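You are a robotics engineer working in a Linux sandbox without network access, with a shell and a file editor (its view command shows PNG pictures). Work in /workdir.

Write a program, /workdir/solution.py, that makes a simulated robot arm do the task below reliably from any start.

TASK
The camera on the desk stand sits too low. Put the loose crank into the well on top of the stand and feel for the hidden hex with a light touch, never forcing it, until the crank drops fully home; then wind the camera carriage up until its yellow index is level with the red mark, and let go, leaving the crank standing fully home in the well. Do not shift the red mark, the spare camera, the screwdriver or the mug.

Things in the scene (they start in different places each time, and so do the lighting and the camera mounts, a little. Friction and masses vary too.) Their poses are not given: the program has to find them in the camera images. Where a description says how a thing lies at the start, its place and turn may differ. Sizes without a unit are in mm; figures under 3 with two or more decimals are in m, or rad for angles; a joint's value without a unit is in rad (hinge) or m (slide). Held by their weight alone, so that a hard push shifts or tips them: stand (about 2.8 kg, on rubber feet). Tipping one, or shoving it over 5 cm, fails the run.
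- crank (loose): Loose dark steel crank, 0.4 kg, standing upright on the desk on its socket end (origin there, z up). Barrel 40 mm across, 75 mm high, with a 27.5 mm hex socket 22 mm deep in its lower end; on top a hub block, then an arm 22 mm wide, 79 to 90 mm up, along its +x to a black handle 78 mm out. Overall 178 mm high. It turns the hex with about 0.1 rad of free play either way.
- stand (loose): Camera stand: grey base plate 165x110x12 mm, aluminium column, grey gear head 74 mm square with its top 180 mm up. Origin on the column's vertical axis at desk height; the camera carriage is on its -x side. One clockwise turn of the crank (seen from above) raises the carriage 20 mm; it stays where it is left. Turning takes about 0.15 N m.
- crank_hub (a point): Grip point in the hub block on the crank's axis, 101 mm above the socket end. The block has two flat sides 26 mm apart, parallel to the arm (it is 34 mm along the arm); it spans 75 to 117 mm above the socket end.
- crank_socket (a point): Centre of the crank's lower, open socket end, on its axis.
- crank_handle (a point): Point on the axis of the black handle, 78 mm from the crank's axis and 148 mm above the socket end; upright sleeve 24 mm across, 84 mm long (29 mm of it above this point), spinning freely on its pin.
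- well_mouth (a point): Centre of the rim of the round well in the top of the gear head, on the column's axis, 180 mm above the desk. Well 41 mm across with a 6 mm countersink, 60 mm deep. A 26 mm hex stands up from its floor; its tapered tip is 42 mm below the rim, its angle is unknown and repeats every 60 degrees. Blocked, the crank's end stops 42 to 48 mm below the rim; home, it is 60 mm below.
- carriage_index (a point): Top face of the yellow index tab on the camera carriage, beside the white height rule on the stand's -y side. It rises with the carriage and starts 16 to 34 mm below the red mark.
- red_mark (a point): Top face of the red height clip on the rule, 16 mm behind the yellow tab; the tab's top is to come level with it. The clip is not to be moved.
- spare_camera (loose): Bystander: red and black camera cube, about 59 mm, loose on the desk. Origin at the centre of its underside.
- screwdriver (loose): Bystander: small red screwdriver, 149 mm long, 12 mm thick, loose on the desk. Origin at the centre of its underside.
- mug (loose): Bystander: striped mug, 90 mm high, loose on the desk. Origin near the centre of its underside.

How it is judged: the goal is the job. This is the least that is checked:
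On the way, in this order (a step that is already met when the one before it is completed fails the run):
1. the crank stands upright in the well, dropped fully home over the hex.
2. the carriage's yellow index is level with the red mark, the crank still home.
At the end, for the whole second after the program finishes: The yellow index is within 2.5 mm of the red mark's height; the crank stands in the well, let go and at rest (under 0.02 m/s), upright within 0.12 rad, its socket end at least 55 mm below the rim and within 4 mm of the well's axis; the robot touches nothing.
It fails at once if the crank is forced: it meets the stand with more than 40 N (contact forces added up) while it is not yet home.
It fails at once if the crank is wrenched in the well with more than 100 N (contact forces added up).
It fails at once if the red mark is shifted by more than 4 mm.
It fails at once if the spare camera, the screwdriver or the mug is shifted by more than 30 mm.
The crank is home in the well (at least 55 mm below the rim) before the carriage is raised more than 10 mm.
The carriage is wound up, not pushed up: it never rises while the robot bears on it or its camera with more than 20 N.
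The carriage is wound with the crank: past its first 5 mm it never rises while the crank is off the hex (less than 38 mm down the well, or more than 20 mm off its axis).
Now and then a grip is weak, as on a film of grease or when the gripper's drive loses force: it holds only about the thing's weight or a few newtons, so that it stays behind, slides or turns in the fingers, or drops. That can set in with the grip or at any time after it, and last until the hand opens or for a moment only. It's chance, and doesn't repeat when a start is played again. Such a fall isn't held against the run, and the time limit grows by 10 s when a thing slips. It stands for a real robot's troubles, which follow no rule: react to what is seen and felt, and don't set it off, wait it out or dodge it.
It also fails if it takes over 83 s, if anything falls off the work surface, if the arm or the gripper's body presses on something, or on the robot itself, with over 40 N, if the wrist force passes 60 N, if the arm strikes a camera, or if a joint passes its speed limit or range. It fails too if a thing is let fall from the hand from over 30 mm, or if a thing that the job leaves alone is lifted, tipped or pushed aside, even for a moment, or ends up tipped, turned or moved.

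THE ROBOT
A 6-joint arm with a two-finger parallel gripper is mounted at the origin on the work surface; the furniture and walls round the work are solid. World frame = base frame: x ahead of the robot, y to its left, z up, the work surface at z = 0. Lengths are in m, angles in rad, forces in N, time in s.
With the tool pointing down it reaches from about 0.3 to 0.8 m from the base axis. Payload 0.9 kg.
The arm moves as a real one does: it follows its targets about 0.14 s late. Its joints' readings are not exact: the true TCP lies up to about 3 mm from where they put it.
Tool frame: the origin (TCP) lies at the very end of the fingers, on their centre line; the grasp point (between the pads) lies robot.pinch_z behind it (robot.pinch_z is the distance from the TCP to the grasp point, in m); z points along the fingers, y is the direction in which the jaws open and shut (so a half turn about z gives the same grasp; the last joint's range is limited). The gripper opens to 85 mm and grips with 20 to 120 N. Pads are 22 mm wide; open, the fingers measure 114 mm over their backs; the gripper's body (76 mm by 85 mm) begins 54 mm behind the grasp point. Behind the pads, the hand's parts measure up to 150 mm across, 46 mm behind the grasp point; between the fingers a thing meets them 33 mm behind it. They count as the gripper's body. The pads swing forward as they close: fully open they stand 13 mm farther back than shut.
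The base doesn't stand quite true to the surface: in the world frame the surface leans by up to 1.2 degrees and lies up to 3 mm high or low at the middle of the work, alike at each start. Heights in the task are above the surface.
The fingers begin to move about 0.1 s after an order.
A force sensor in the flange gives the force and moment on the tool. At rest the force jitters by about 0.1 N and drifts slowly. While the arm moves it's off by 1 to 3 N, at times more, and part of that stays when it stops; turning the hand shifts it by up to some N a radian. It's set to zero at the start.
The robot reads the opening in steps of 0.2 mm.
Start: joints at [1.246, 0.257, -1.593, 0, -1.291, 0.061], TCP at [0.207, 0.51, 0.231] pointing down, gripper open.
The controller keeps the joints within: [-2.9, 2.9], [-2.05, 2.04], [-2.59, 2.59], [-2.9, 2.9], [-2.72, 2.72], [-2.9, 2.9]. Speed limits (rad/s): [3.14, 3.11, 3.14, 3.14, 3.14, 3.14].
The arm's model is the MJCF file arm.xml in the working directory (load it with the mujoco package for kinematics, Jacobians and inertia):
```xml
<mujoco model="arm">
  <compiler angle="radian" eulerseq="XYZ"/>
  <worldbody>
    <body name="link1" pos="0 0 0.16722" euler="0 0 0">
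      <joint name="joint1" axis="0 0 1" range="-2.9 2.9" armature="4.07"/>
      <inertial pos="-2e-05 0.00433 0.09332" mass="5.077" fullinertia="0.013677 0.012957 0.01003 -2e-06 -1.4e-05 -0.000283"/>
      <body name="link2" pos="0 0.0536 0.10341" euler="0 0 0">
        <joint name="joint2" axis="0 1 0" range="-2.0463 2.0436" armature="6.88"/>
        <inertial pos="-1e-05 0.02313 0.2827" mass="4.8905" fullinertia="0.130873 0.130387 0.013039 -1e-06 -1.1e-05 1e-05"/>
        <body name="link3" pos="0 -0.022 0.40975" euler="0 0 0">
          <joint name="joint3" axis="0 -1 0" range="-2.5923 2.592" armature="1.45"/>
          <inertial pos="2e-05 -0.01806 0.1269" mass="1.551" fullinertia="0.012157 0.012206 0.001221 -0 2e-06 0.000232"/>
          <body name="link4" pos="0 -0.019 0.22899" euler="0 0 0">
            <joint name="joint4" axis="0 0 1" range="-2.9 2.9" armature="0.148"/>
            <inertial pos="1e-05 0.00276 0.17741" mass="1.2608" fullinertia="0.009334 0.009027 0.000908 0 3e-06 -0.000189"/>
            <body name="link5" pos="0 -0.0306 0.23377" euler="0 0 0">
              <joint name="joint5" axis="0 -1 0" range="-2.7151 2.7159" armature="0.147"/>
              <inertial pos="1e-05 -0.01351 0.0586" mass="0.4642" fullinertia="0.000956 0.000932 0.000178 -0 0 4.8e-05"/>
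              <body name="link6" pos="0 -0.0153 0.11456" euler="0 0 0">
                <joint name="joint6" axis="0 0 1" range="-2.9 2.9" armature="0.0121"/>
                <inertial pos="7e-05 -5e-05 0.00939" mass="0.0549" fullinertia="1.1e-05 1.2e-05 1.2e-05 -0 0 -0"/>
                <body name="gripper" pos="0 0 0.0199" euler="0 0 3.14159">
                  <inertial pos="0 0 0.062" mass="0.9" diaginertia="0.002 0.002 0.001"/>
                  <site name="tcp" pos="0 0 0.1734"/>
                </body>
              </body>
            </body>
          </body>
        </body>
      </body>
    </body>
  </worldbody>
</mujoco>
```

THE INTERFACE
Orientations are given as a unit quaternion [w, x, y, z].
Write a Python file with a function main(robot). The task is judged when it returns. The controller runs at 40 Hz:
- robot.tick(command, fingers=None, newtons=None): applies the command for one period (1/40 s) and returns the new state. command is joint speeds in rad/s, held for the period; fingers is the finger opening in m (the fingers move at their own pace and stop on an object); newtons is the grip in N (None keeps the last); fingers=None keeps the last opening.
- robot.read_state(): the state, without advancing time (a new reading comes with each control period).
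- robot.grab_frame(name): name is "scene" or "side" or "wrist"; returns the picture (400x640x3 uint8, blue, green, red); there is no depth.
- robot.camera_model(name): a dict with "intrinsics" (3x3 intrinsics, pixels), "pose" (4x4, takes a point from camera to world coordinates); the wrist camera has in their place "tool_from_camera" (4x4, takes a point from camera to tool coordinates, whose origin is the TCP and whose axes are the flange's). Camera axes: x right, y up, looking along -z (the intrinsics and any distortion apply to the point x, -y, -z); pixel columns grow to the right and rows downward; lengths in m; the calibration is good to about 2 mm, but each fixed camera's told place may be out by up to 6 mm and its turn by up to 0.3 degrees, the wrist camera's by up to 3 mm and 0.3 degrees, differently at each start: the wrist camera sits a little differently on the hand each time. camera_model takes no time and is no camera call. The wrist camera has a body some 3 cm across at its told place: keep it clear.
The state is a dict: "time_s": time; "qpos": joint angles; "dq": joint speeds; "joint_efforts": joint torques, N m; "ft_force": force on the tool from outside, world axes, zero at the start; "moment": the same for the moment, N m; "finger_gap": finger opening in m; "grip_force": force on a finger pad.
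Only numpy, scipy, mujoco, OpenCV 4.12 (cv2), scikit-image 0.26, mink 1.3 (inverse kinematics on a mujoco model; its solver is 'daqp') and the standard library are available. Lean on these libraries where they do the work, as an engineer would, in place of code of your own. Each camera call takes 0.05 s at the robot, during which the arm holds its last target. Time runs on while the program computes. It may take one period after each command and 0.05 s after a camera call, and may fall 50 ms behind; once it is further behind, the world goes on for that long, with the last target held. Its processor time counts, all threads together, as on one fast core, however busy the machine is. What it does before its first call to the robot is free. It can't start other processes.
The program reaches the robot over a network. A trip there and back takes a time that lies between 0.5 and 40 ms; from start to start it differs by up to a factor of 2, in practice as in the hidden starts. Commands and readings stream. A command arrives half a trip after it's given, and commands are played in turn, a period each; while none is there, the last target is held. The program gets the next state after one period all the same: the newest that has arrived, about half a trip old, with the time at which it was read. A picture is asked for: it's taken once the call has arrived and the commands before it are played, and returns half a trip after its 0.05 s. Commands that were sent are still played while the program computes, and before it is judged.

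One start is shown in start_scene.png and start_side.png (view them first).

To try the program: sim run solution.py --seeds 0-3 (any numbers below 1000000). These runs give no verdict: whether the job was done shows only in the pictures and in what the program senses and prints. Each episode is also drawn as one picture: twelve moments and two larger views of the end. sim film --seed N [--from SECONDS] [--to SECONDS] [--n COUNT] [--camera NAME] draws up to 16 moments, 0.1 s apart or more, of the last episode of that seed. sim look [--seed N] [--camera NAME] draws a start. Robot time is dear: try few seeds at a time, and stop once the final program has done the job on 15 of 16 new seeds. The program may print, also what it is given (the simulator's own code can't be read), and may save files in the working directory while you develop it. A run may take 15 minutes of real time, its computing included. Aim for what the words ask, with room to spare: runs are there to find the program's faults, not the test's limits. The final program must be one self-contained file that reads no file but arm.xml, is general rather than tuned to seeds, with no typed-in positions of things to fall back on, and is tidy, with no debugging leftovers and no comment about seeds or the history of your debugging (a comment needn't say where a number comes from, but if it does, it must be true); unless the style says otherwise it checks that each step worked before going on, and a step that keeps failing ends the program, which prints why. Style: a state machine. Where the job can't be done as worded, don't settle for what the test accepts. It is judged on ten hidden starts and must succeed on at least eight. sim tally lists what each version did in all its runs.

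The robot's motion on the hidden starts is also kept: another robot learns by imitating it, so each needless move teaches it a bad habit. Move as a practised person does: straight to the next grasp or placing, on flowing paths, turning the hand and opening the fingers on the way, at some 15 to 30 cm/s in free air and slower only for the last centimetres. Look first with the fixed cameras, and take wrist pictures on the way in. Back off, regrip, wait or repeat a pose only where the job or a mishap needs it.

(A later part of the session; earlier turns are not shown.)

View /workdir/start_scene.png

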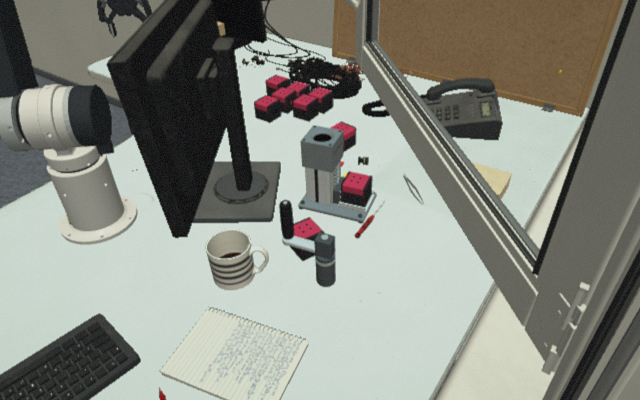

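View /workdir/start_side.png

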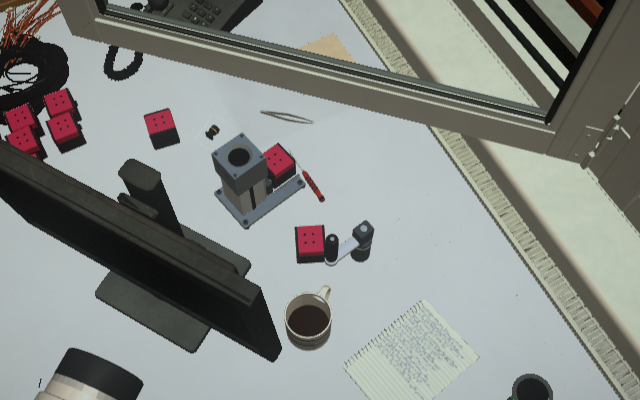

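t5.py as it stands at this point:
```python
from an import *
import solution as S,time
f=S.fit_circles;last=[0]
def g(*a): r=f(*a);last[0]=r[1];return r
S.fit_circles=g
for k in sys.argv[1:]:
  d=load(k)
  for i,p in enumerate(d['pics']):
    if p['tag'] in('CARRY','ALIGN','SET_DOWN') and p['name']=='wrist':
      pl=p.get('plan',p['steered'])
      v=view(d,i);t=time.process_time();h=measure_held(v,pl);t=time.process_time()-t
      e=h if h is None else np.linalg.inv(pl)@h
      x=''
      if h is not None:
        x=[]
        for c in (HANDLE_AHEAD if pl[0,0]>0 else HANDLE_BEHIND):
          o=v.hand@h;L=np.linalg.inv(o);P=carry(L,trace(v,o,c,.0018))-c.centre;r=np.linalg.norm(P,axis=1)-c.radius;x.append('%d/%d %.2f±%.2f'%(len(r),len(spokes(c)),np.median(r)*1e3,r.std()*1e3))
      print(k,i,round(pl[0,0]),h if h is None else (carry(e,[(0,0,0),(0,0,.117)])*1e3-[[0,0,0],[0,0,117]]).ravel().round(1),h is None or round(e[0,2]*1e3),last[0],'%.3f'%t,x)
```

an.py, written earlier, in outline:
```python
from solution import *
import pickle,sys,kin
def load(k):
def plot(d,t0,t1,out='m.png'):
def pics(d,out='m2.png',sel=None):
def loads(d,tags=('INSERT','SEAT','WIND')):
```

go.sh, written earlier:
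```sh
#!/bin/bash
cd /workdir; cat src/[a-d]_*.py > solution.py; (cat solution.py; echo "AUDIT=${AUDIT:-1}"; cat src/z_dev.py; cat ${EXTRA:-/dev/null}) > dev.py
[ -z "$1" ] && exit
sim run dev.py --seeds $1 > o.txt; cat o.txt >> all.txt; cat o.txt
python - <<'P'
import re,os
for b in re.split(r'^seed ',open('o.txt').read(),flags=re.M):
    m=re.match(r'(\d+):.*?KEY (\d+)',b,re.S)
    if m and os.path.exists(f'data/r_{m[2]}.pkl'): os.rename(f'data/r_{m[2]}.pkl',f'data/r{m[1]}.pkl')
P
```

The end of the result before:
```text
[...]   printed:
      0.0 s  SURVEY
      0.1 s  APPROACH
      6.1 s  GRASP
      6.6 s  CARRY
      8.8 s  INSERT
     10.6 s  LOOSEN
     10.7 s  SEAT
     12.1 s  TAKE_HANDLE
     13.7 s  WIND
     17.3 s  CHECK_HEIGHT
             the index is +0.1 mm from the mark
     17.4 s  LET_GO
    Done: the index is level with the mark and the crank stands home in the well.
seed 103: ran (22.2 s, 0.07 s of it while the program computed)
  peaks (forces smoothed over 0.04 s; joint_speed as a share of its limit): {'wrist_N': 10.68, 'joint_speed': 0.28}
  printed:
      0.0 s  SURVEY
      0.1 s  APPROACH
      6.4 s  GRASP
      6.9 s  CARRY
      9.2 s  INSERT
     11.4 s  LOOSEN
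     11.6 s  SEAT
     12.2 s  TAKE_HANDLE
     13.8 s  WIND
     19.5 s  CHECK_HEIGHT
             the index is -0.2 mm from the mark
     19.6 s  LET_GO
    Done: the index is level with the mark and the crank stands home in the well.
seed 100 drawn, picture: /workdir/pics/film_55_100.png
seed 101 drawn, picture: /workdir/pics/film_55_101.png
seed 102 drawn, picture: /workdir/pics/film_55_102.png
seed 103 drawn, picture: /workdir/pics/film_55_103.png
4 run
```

```bash
cd /workdir && cat > e1.py <<'E'

_carry=Job.carry
def _c(s):
    r=_carry(s); raise Abort('dev stop '+r.name)
Job.carry=_c
E
EXTRA=e1.py AUDIT=0 ./go.sh 100-101; python t5.py 100 101; python an.py 101 4 7.2 APPROACH CARRY; cp m2.png m3.png;  python - <<'E'
from an import *
pics(load(100),sel=['APPROACH','INSPECT'])
E
```

View /workdir/m3.png

View /workdir/m2.png

```text
seed 100: ran (13.56 s, 0.07 s of it while the program computed)
  peaks (forces smoothed over 0.04 s; joint_speed as a share of its limit): {'wrist_N': 11.59, 'joint_speed': 0.54}
  printed:
    KEY 116799
      0.0 s  SURVEY
      0.1 s  APPROACH
             no clear reading of the rule
      4.6 s  INSPECT
      6.2 s  REACH
      9.4 s  GRASP
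     10.1 s  CARRY
             the crank slipped on the way
    Stopped: dev stop ALIGN.
    END 12.1083 0.029436408513651063
    Stopped: x
seed 101: ran (10.29 s, 0.06 s of it while the program computed)
  peaks (forces smoothed over 0.04 s; joint_speed as a share of its limit): {'wrist_N': 9.61, 'joint_speed': 0.44}
  printed:
    KEY 110546
      0.0 s  SURVEY
      0.1 s  APPROACH
      5.8 s  GRASP
      6.5 s  CARRY
    Stopped: dev stop INSERT.
    END 8.8417 0.022605968510956843
    Stopped: x
seed 100 drawn, picture: /workdir/pics/film_57_100.png
seed 101 drawn, picture: /workdir/pics/film_57_101.png
2 run
100 9 1 [-0.2  0.  -1.2  2.6  0.  -1.3] 24 [1.   0.83 0.88] 0.051 ['24/24 -0.05±0.10', '5/6 -0.33±0.61', '21/24 0.06±0.05']
100 10 1 [-5.2 -0.1 -2.6  2.9 -0.1 -2.9] 69 [1.   0.83 0.71] 0.045 ['24/24 -0.01±0.12', '6/6 -0.47±0.13', '17/24 0.06±0.06']
100 11 1 [-4.7 -0.  -2.5  3.  -0.  -2.7] 66 [1.   0.83 0.71] 0.043 ['24/24 -0.01±0.09', '6/6 -0.44±0.55', '17/24 0.05±0.06']
101 8 1 [-5.8  0.1 -5.   2.   0.1 -5.3] 67 [1.   0.83 0.75] 0.047 ['24/24 0.04±0.17', '6/6 -0.29±0.33', '21/24 0.11±0.08']
101 9 1 [-6.   0.1 -5.1  2.   0.1 -5.3] 68 [1.   1.   0.75] 0.047 ['24/24 0.00±0.18', '6/6 -0.21±0.32', '21/24 0.12±0.09']
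101 10 1 [-6.4  0.  -5.2  1.9  0.  -5.4] 71 [1.   1.   0.71] 0.049 ['24/24 -0.02±0.15', '6/6 -0.34±0.19', '21/24 0.15±0.09']
cpu [0.027, 0.035, 0.039, 0.039, 0.042, 0.043, 0.058, 0.125] 0.0
```

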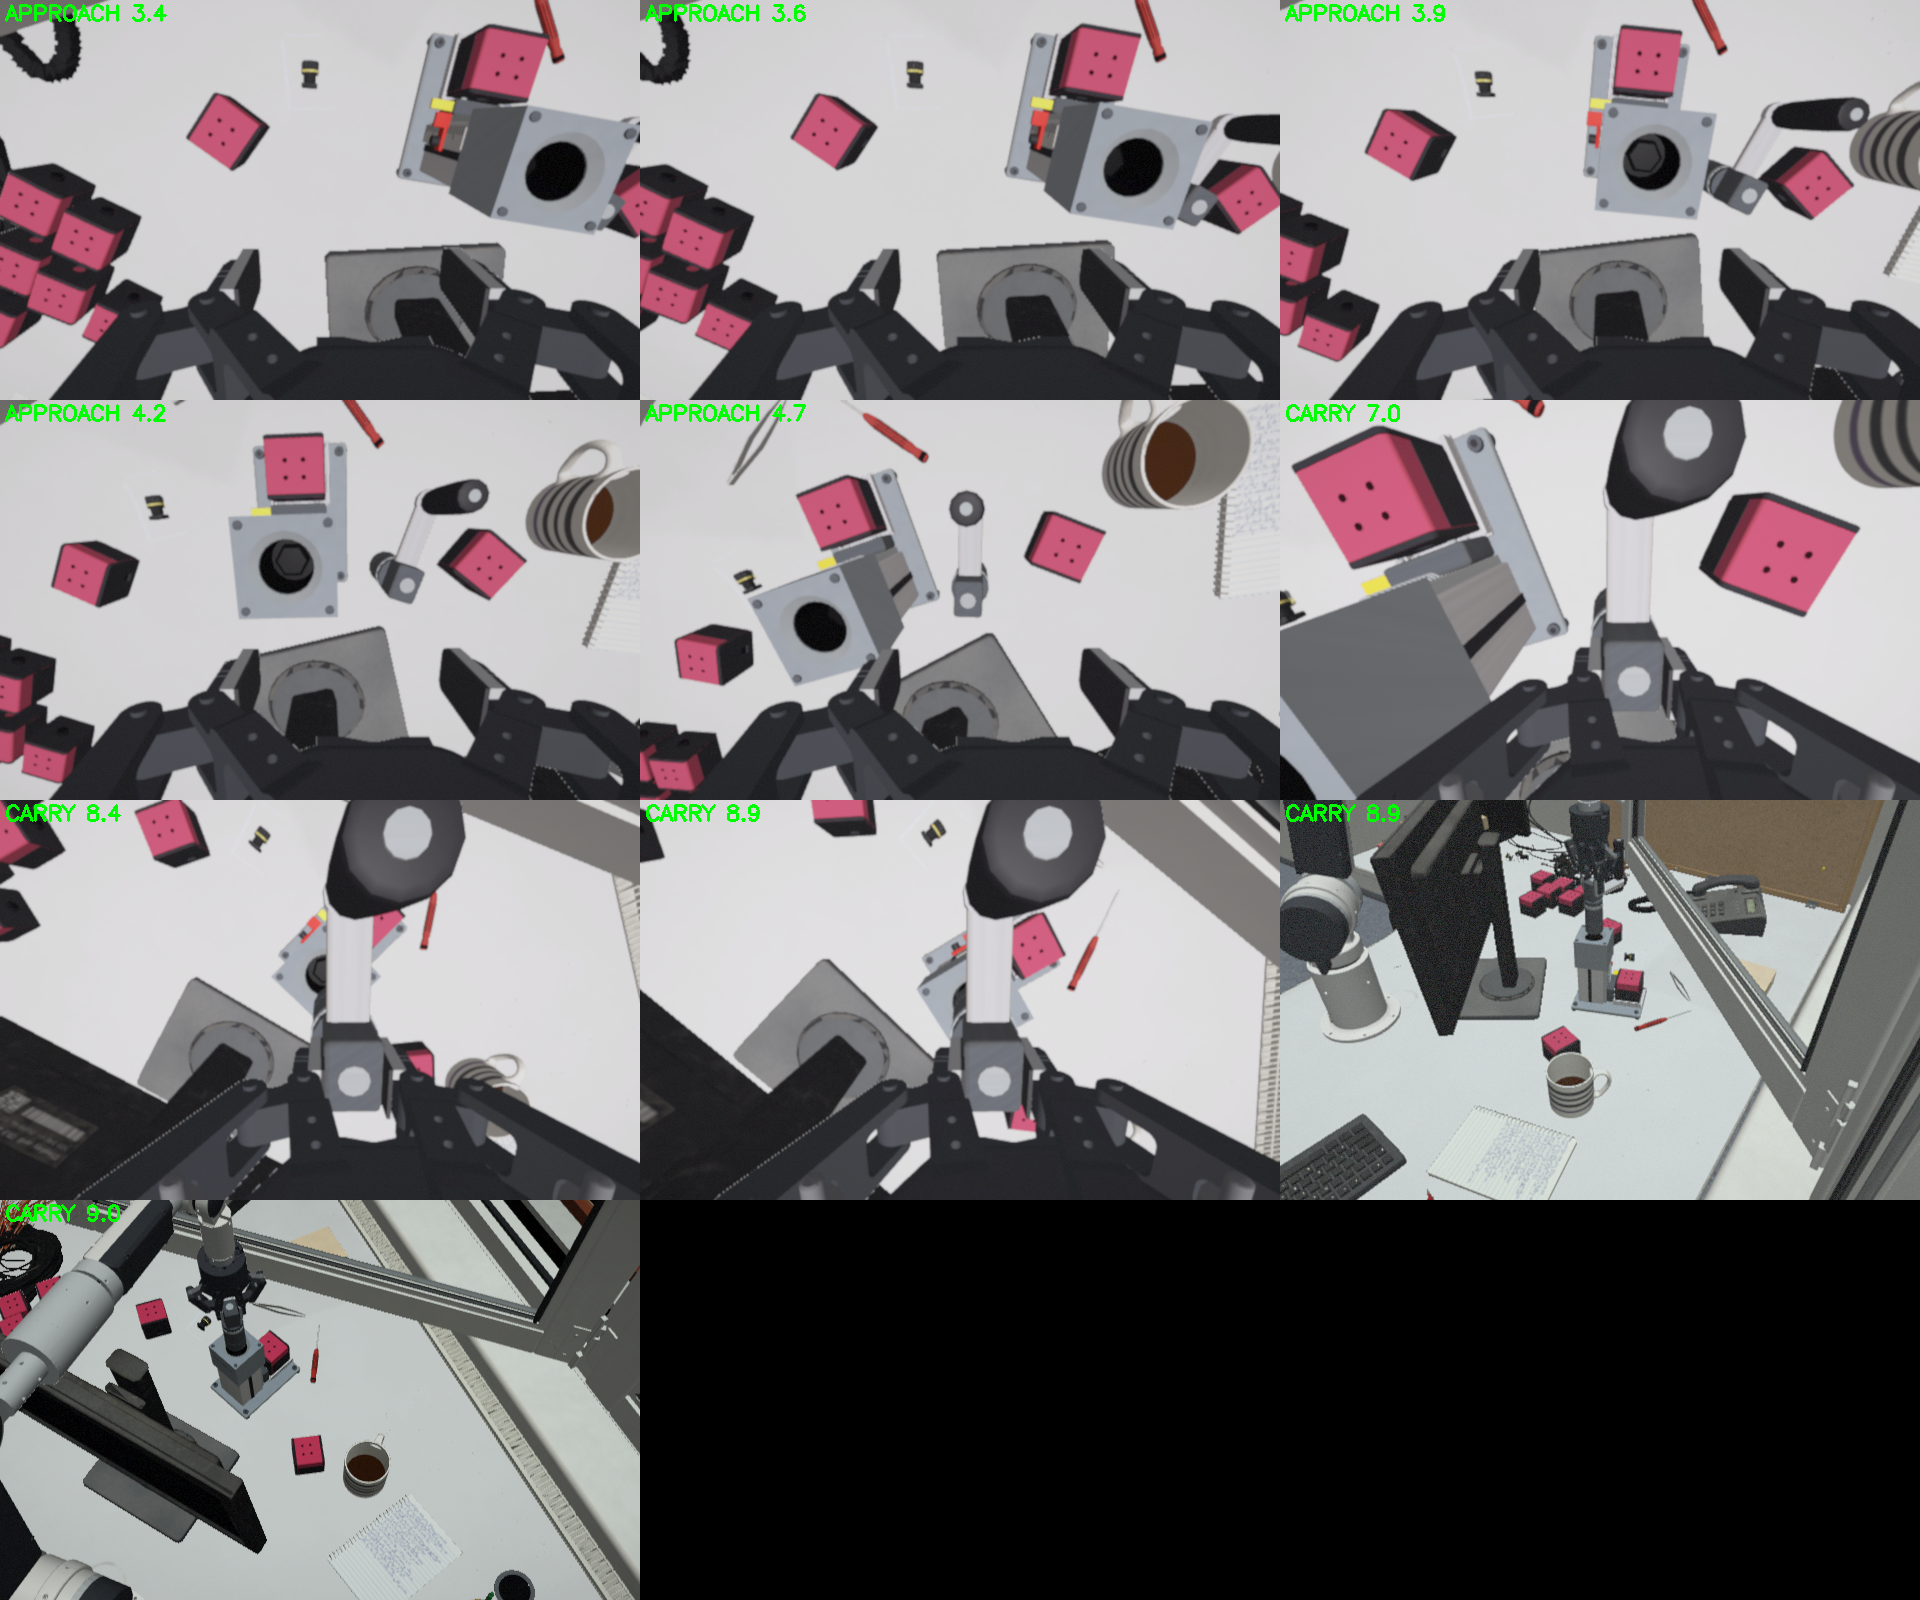

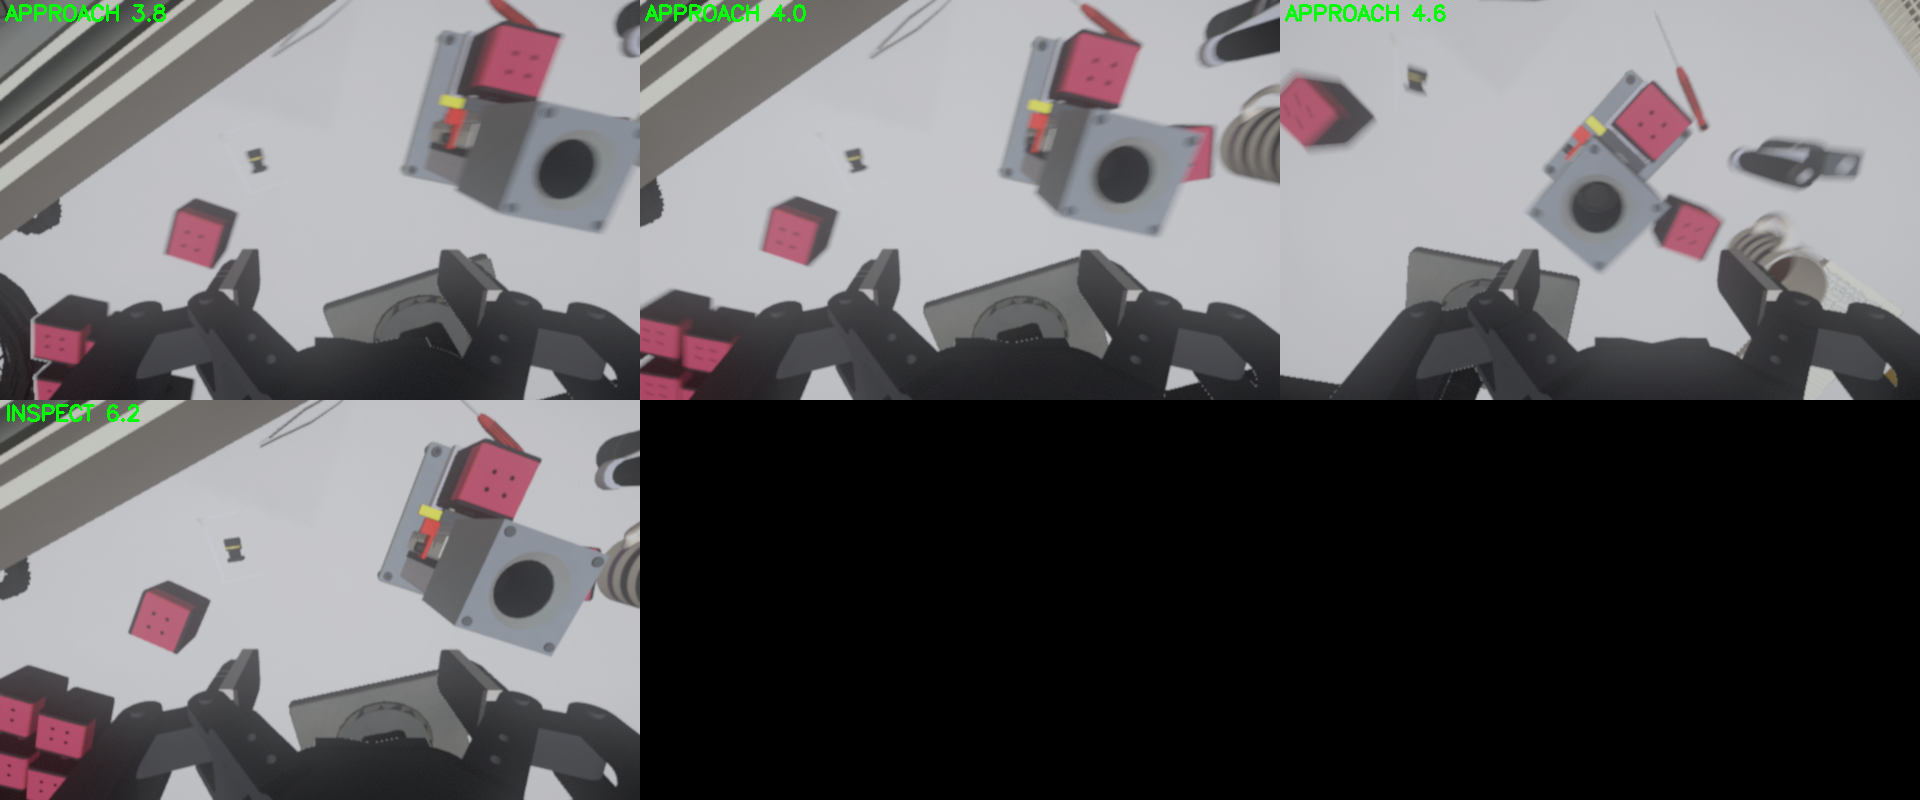

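```bash
cd /workdir && python - <<'E'
from an import *
np.set_printoptions(precision=2)
for k in (101,100,1,4):
    d=load(k);L=d['log'];i=max(i for i,l in enumerate(L) if l['tag']=='GRASP');print(k,L[i]['pose']*1e3,[pose_of(p['plan'])*1e3 for p in d['pics'] if p['tag']=='CARRY' and 'plan' in p][:1])
    g=None
    for n,l in enumerate(L[i-5:i+90]):
        if l['tag'] not in('GRASP','CARRY'):break
        if n<24 or abs(l['s']['grip_force']-g)>.5: print('  ',l['tag'],'%.2f gap %.1f grip %.1f z %.1f'%(l['t'],l['s']['finger_gap']*1e3,l['s']['grip_force'],l['act'][2]*1e3),l['w'])
        g=l['s']['grip_force']
E
```

```text
101 [  419.09  -249.62   102.41 -1015.99   -40.     -69.26] [array([   3.82,    0.  , -100.93,    0.  ,  -37.87,   -0.  ])]
   GRASP 6.34 gap 29.0 grip 0.0 z 103.0 [-0.43 -0.48  0.04 -0.1  -0.08 -0.03]
   GRASP 6.37 gap 26.9 grip 0.5 z 103.0 [-0.83 -0.46  0.08 -0.19 -0.01 -0.01]
   GRASP 6.39 gap 25.6 grip 42.8 z 103.1 [-2.21 -1.65  6.16 -0.41  0.33  0.04]
   GRASP 6.42 gap 25.3 grip 57.8 z 103.1 [-1.31 -0.53  9.67 -0.18 -0.05  0.  ]
   GRASP 6.44 gap 25.3 grip 57.8 z 103.1 [-1.01 -0.82  9.5  -0.2  -0.08 -0.01]
   GRASP 6.47 gap 25.3 grip 57.8 z 103.1 [-0.69 -0.98  9.55 -0.21 -0.08 -0.01]
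   CARRY 6.49 gap 25.3 grip 57.8 z 103.1 [-1.11 -0.81  9.36 -0.21 -0.06 -0.  ]
   CARRY 6.52 gap 25.3 grip 57.8 z 103.1 [-0.86 -0.67  9.54 -0.21 -0.07 -0.  ]
   CARRY 6.54 gap 25.3 grip 57.8 z 103.1 [-0.85 -0.94  9.39 -0.21 -0.07 -0.  ]
   CARRY 6.57 gap 25.3 grip 57.8 z 103.1 [-1.   -0.69  9.43 -0.21 -0.07  0.  ]
   CARRY 6.59 gap 25.3 grip 57.8 z 103.1 [-0.84 -0.74  9.48 -0.2  -0.07  0.  ]
   CARRY 6.62 gap 25.3 grip 57.8 z 103.1 [-0.79 -0.7   9.55 -0.21 -0.07  0.  ]
   CARRY 6.64 gap 25.3 grip 57.8 z 103.1 [-1.07 -0.82  9.55 -0.21 -0.07 -0.  ]
   CARRY 6.67 gap 25.3 grip 57.8 z 103.1 [-1.06 -0.9   9.5  -0.21 -0.06 -0.01]
   CARRY 6.69 gap 25.3 grip 57.8 z 103.1 [-0.81 -0.67  9.59 -0.2  -0.07  0.  ]
   CARRY 6.72 gap 25.3 grip 57.8 z 103.1 [-0.91 -0.95  9.58 -0.21 -0.06  0.01]
   CARRY 6.74 gap 25.3 grip 61.8 z 103.0 [-0.42 -0.18  3.49  0.1  -0.36  0.09]
   CARRY 6.77 gap 25.3 grip 61.5 z 103.1 [-0.14 -0.75  0.73 -0.21 -0.2  -0.01]
   CARRY 6.79 gap 25.3 grip 61.0 z 103.2 [-0.4  -0.02 -4.16 -0.13 -0.06  0.01]
   CARRY 6.82 gap 25.4 grip 47.4 z 103.6 [-0.64 -0.08 -4.1  -0.13  0.    0.01]
   CARRY 6.84 gap 25.6 grip 35.1 z 104.4 [-0.41 -0.12 -2.73 -0.14  0.02  0.03]
   CARRY 6.87 gap 25.6 grip 31.3 z 105.6 [-1.8   0.01 -3.73 -0.11  0.06  0.  ]
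   CARRY 6.89 gap 25.6 grip 29.5 z 107.2 [-1.83 -0.07 -3.65 -0.1   0.07 -0.  ]
   CARRY 6.92 gap 24.9 grip 66.1 z 109.3 [-1.84  0.37 -5.75 -0.02  0.11  0.01]
100 [ 461.15 -478.08  101.67 1284.84  -41.81   43.03] [array([   2.98,    0.  , -100.96,    0.  ,  -29.52,    0.  ])]
   GRASP 9.93 gap 30.7 grip 0.0 z 102.7 [ 0.89  0.37  0.85  0.01 -0.02 -0.01]
   GRASP 9.96 gap 28.7 grip 0.0 z 102.7 [ 0.62  0.49  1.01  0.   -0.02 -0.01]
   GRASP 9.98 gap 26.7 grip 1.4 z 102.6 [-0.63  1.23  2.36  0.15  0.32 -0.04]
   GRASP 10.01 gap 25.4 grip 49.1 z 102.8 [ 0.8   1.04  8.51  0.41  0.06 -0.03]
   GRASP 10.03 gap 25.3 grip 57.9 z 102.8 [ 1.1   1.82 11.47  0.33 -0.01 -0.01]
   GRASP 10.06 gap 25.3 grip 57.9 z 102.8 [ 1.04  1.34 11.55  0.3   0.06 -0.01]
   CARRY 10.08 gap 25.3 grip 57.9 z 102.8 [ 0.89  1.15 11.64  0.28  0.01 -0.01]
   CARRY 10.11 gap 25.3 grip 57.9 z 102.8 [ 1.05  1.26 11.66  0.31  0.05 -0.02]
   CARRY 10.13 gap 25.3 grip 57.9 z 102.8 [ 0.92  1.14 11.64  0.29  0.02 -0.01]
   CARRY 10.16 gap 25.3 grip 57.9 z 102.8 [ 0.92  1.3  11.53  0.29  0.03 -0.02]
   CARRY 10.18 gap 25.3 grip 60.1 z 102.7 [-3.02  0.07  7.49  0.08  0.82  0.16]
   CARRY 10.21 gap 25.3 grip 60.2 z 102.7 [ 2.46  0.34  2.61 -0.05 -0.28 -0.01]
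   CARRY 10.23 gap 25.3 grip 60.3 z 102.6 [ 1.22  0.08  3.97 -0.03 -0.15 -0.02]
   CARRY 10.26 gap 25.3 grip 60.3 z 102.7 [ 1.37  0.36  3.57  0.02 -0.1  -0.01]
   CARRY 10.28 gap 25.3 grip 60.3 z 102.7 [ 1.5   0.52  3.57 -0.   -0.13 -0.01]
   CARRY 10.31 gap 25.3 grip 60.3 z 102.7 [ 1.22  0.47  3.66  0.01 -0.12 -0.01]
   CARRY 10.33 gap 25.3 grip 60.2 z 102.7 [ 1.76  0.04  3.17 -0.09 -0.31 -0.01]
   CARRY 10.36 gap 25.3 grip 60.2 z 102.7 [ 2.09 -0.17  3.44 -0.21 -0.33 -0.01]
   CARRY 10.38 gap 25.3 grip 60.0 z 102.7 [ 1.84 -0.46  1.44 -0.19 -0.23 -0.01]
   CARRY 10.41 gap 25.3 grip 59.5 z 102.8 [ 1.44 -0.05 -3.47 -0.04 -0.01 -0.01]
   CARRY 10.43 gap 25.3 grip 59.0 z 103.2 [ 1.29  0.25 -4.21  0.05  0.08 -0.01]
   CARRY 10.46 gap 25.3 grip 59.0 z 103.9 [ 0.38  0.74 -5.29  0.08  0.12 -0.01]
   CARRY 10.48 gap 25.3 grip 59.0 z 105.2 [ 0.82 -0.22 -5.82  0.09  0.12 -0.  ]
   CARRY 10.51 gap 25.3 grip 59.0 z 107.1 [ 1.13  0.37 -5.75  0.07  0.11 -0.  ]
1 [ 435.67 -493.04  102.17  843.73  -39.78   44.92] [array([   0.71,    0.  , -101.  ,    0.  ,   -7.01,    0.  ])]
   GRASP 11.17 gap 30.5 grip 0.0 z 103.1 [ 0.77 -1.05  0.63 -0.02 -0.01 -0.01]
   GRASP 11.19 gap 28.5 grip 0.0 z 103.0 [ 0.47 -0.6   0.88 -0.02 -0.02 -0.  ]
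   GRASP 11.22 gap 26.6 grip 0.4 z 103.0 [ 0.39 -0.59  1.35  0.09  0.03 -0.02]
   GRASP 11.24 gap 25.3 grip 54.0 z 103.1 [-1.17  0.75  7.83  0.44  0.28  0.  ]
   GRASP 11.27 gap 25.3 grip 58.9 z 103.1 [ 0.35 -0.04  9.02  0.2  -0.04 -0.01]
   GRASP 11.29 gap 25.3 grip 58.9 z 103.1 [ 0.88 -0.42  9.44  0.19 -0.04 -0.01]
   CARRY 11.32 gap 25.3 grip 58.9 z 103.1 [ 0.62 -0.37  9.64  0.18 -0.05 -0.01]
   CARRY 11.34 gap 25.3 grip 58.9 z 103.1 [ 0.52 -0.37  9.31  0.19 -0.05 -0.01]
   CARRY 11.37 gap 25.3 grip 58.9 z 103.1 [ 0.69 -0.4   9.43  0.19 -0.04 -0.01]
   CARRY 11.39 gap 25.3 grip 58.9 z 103.1 [ 0.89 -0.31  9.41  0.18 -0.04 -0.01]
   CARRY 11.42 gap 25.3 grip 59.9 z 103.0 [-0.93  0.64  5.41  0.21  0.24 -0.01]
   CARRY 11.44 gap 25.3 grip 59.6 z 103.0 [-0.17 -0.57  3.63  0.12  0.15 -0.01]
   CARRY 11.47 gap 25.3 grip 59.6 z 103.0 [ 0.24 -0.7   4.11  0.1   0.14 -0.01]
   CARRY 11.49 gap 25.3 grip 59.6 z 103.0 [ 0.14 -0.69  4.15  0.11  0.15 -0.  ]
   CARRY 11.52 gap 25.3 grip 59.6 z 103.0 [ 0.17 -0.81  4.41  0.11  0.15 -0.  ]
   CARRY 11.54 gap 25.4 grip 43.8 z 103.0 [ 0.12 -0.81  2.89  0.09  0.13 -0.01]
   CARRY 11.57 gap 25.6 grip 38.4 z 103.0 [ 1.06 -1.55  1.38 -0.09 -0.08 -0.01]
   CARRY 11.59 gap 25.6 grip 36.5 z 102.9 [ 1.8  -2.33  1.1  -0.29 -0.31 -0.01]
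   CARRY 11.62 gap 25.6 grip 35.9 z 103.0 [ 1.09 -2.41 -0.74 -0.27 -0.23 -0.02]
   CARRY 11.64 gap 25.6 grip 35.5 z 103.1 [ 1.14 -1.52 -3.5  -0.04 -0.07 -0.01]
   CARRY 11.67 gap 25.6 grip 34.9 z 103.6 [ 0.31 -1.75 -4.1  -0.   -0.02 -0.01]
   CARRY 11.69 gap 25.6 grip 33.8 z 104.5 [-0.06 -0.53 -4.88  0.06  0.05 -0.02]
   CARRY 11.72 gap 25.1 grip 66.8 z 105.8 [-0.68 -1.09 -6.15  0.03  0.26 -0.02]
   CARRY 11.74 gap 25.1 grip 66.8 z 107.8 [ 0.58 -0.62 -5.76 -0.01  0.13 -0.01]
4 [  474.37  -388.41   105.6  -1120.23     0.       0.  ] []
   GRASP 6.34 gap 28.5 grip 0.0 z 105.0 [ 0.29 -0.02 -0.01 -0.   -0.02 -0.  ]
   GRASP 6.37 gap 26.6 grip 0.0 z 105.0 [ 0.67  0.11  0.46  0.   -0.07  0.01]
   GRASP 6.39 gap 25.3 grip 50.2 z 105.1 [ 0.   -0.51  5.85 -0.02  0.18 -0.  ]
   GRASP 6.42 gap 25.1 grip 60.2 z 105.1 [-0.22 -0.15  9.27  0.01  0.22 -0.01]
   GRASP 6.44 gap 25.1 grip 60.2 z 105.1 [-0.32  0.1   9.07  0.03  0.22 -0.01]
   GRASP 6.47 gap 25.1 grip 60.2 z 105.1 [-0.37  0.15  8.83  0.03  0.22 -0.01]
   CARRY 6.49 gap 25.1 grip 60.2 z 105.1 [-0.11  0.16  9.01  0.03  0.22 -0.01]
   CARRY 6.52 gap 25.1 grip 60.2 z 105.1 [-0.38  0.21  8.86  0.03  0.22 -0.01]
   CARRY 6.54 gap 25.1 grip 60.2 z 105.1 [-0.28  0.01  8.89  0.02  0.22 -0.01]
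   CARRY 6.57 gap 25.1 grip 60.1 z 105.0 [ 1.48  0.74  6.7   0.08 -0.22 -0.01]
   CARRY 6.59 gap 25.1 grip 59.9 z 105.1 [ 0.64  0.44  6.05  0.07 -0.13 -0.01]
   CARRY 6.62 gap 25.1 grip 59.9 z 105.1 [ 0.58  0.23  5.97  0.03 -0.09 -0.  ]
   CARRY 6.64 gap 25.1 grip 59.9 z 105.1 [ 0.61  0.13  5.89  0.   -0.07 -0.01]
   CARRY 6.67 gap 25.1 grip 59.9 z 105.0 [ 0.66 -0.02  5.84 -0.   -0.06 -0.01]
   CARRY 6.69 gap 25.1 grip 59.9 z 105.1 [ 0.71  0.01  5.89  0.   -0.07 -0.01]
   CARRY 6.72 gap 25.1 grip 59.9 z 105.1 [ 0.47 -0.22  5.62 -0.01 -0.07 -0.01]
   CARRY 6.74 gap 25.1 grip 59.7 z 105.1 [ 1.89 -0.32  4.86 -0.06 -0.38 -0.01]
   CARRY 6.77 gap 25.1 grip 59.3 z 105.1 [ 2.22 -0.57 -0.44 -0.09 -0.36 -0.02]
   CARRY 6.79 gap 25.1 grip 58.4 z 105.4 [ 0.18 -0.28 -5.1  -0.07 -0.06 -0.  ]
   CARRY 6.82 gap 25.1 grip 53.1 z 106.1 [ 0.44  1.04 -5.6   0.02 -0.   -0.01]
   CARRY 6.84 gap 25.3 grip 49.4 z 107.5 [ 0.18  0.61 -5.85  0.02  0.06 -0.  ]
   CARRY 6.87 gap 24.9 grip 64.5 z 109.7 [-0.09  1.21 -6.64  0.24  0.06 -0.  ]
   CARRY 6.89 gap 24.9 grip 64.5 z 112.9 [ 0.14  0.9  -5.77  0.03  0.03  0.  ]
   CARRY 6.92 gap 24.9 grip 64.5 z 116.8 [ 0.14  0.98 -5.34 -0.01 -0.02 -0.01]
```

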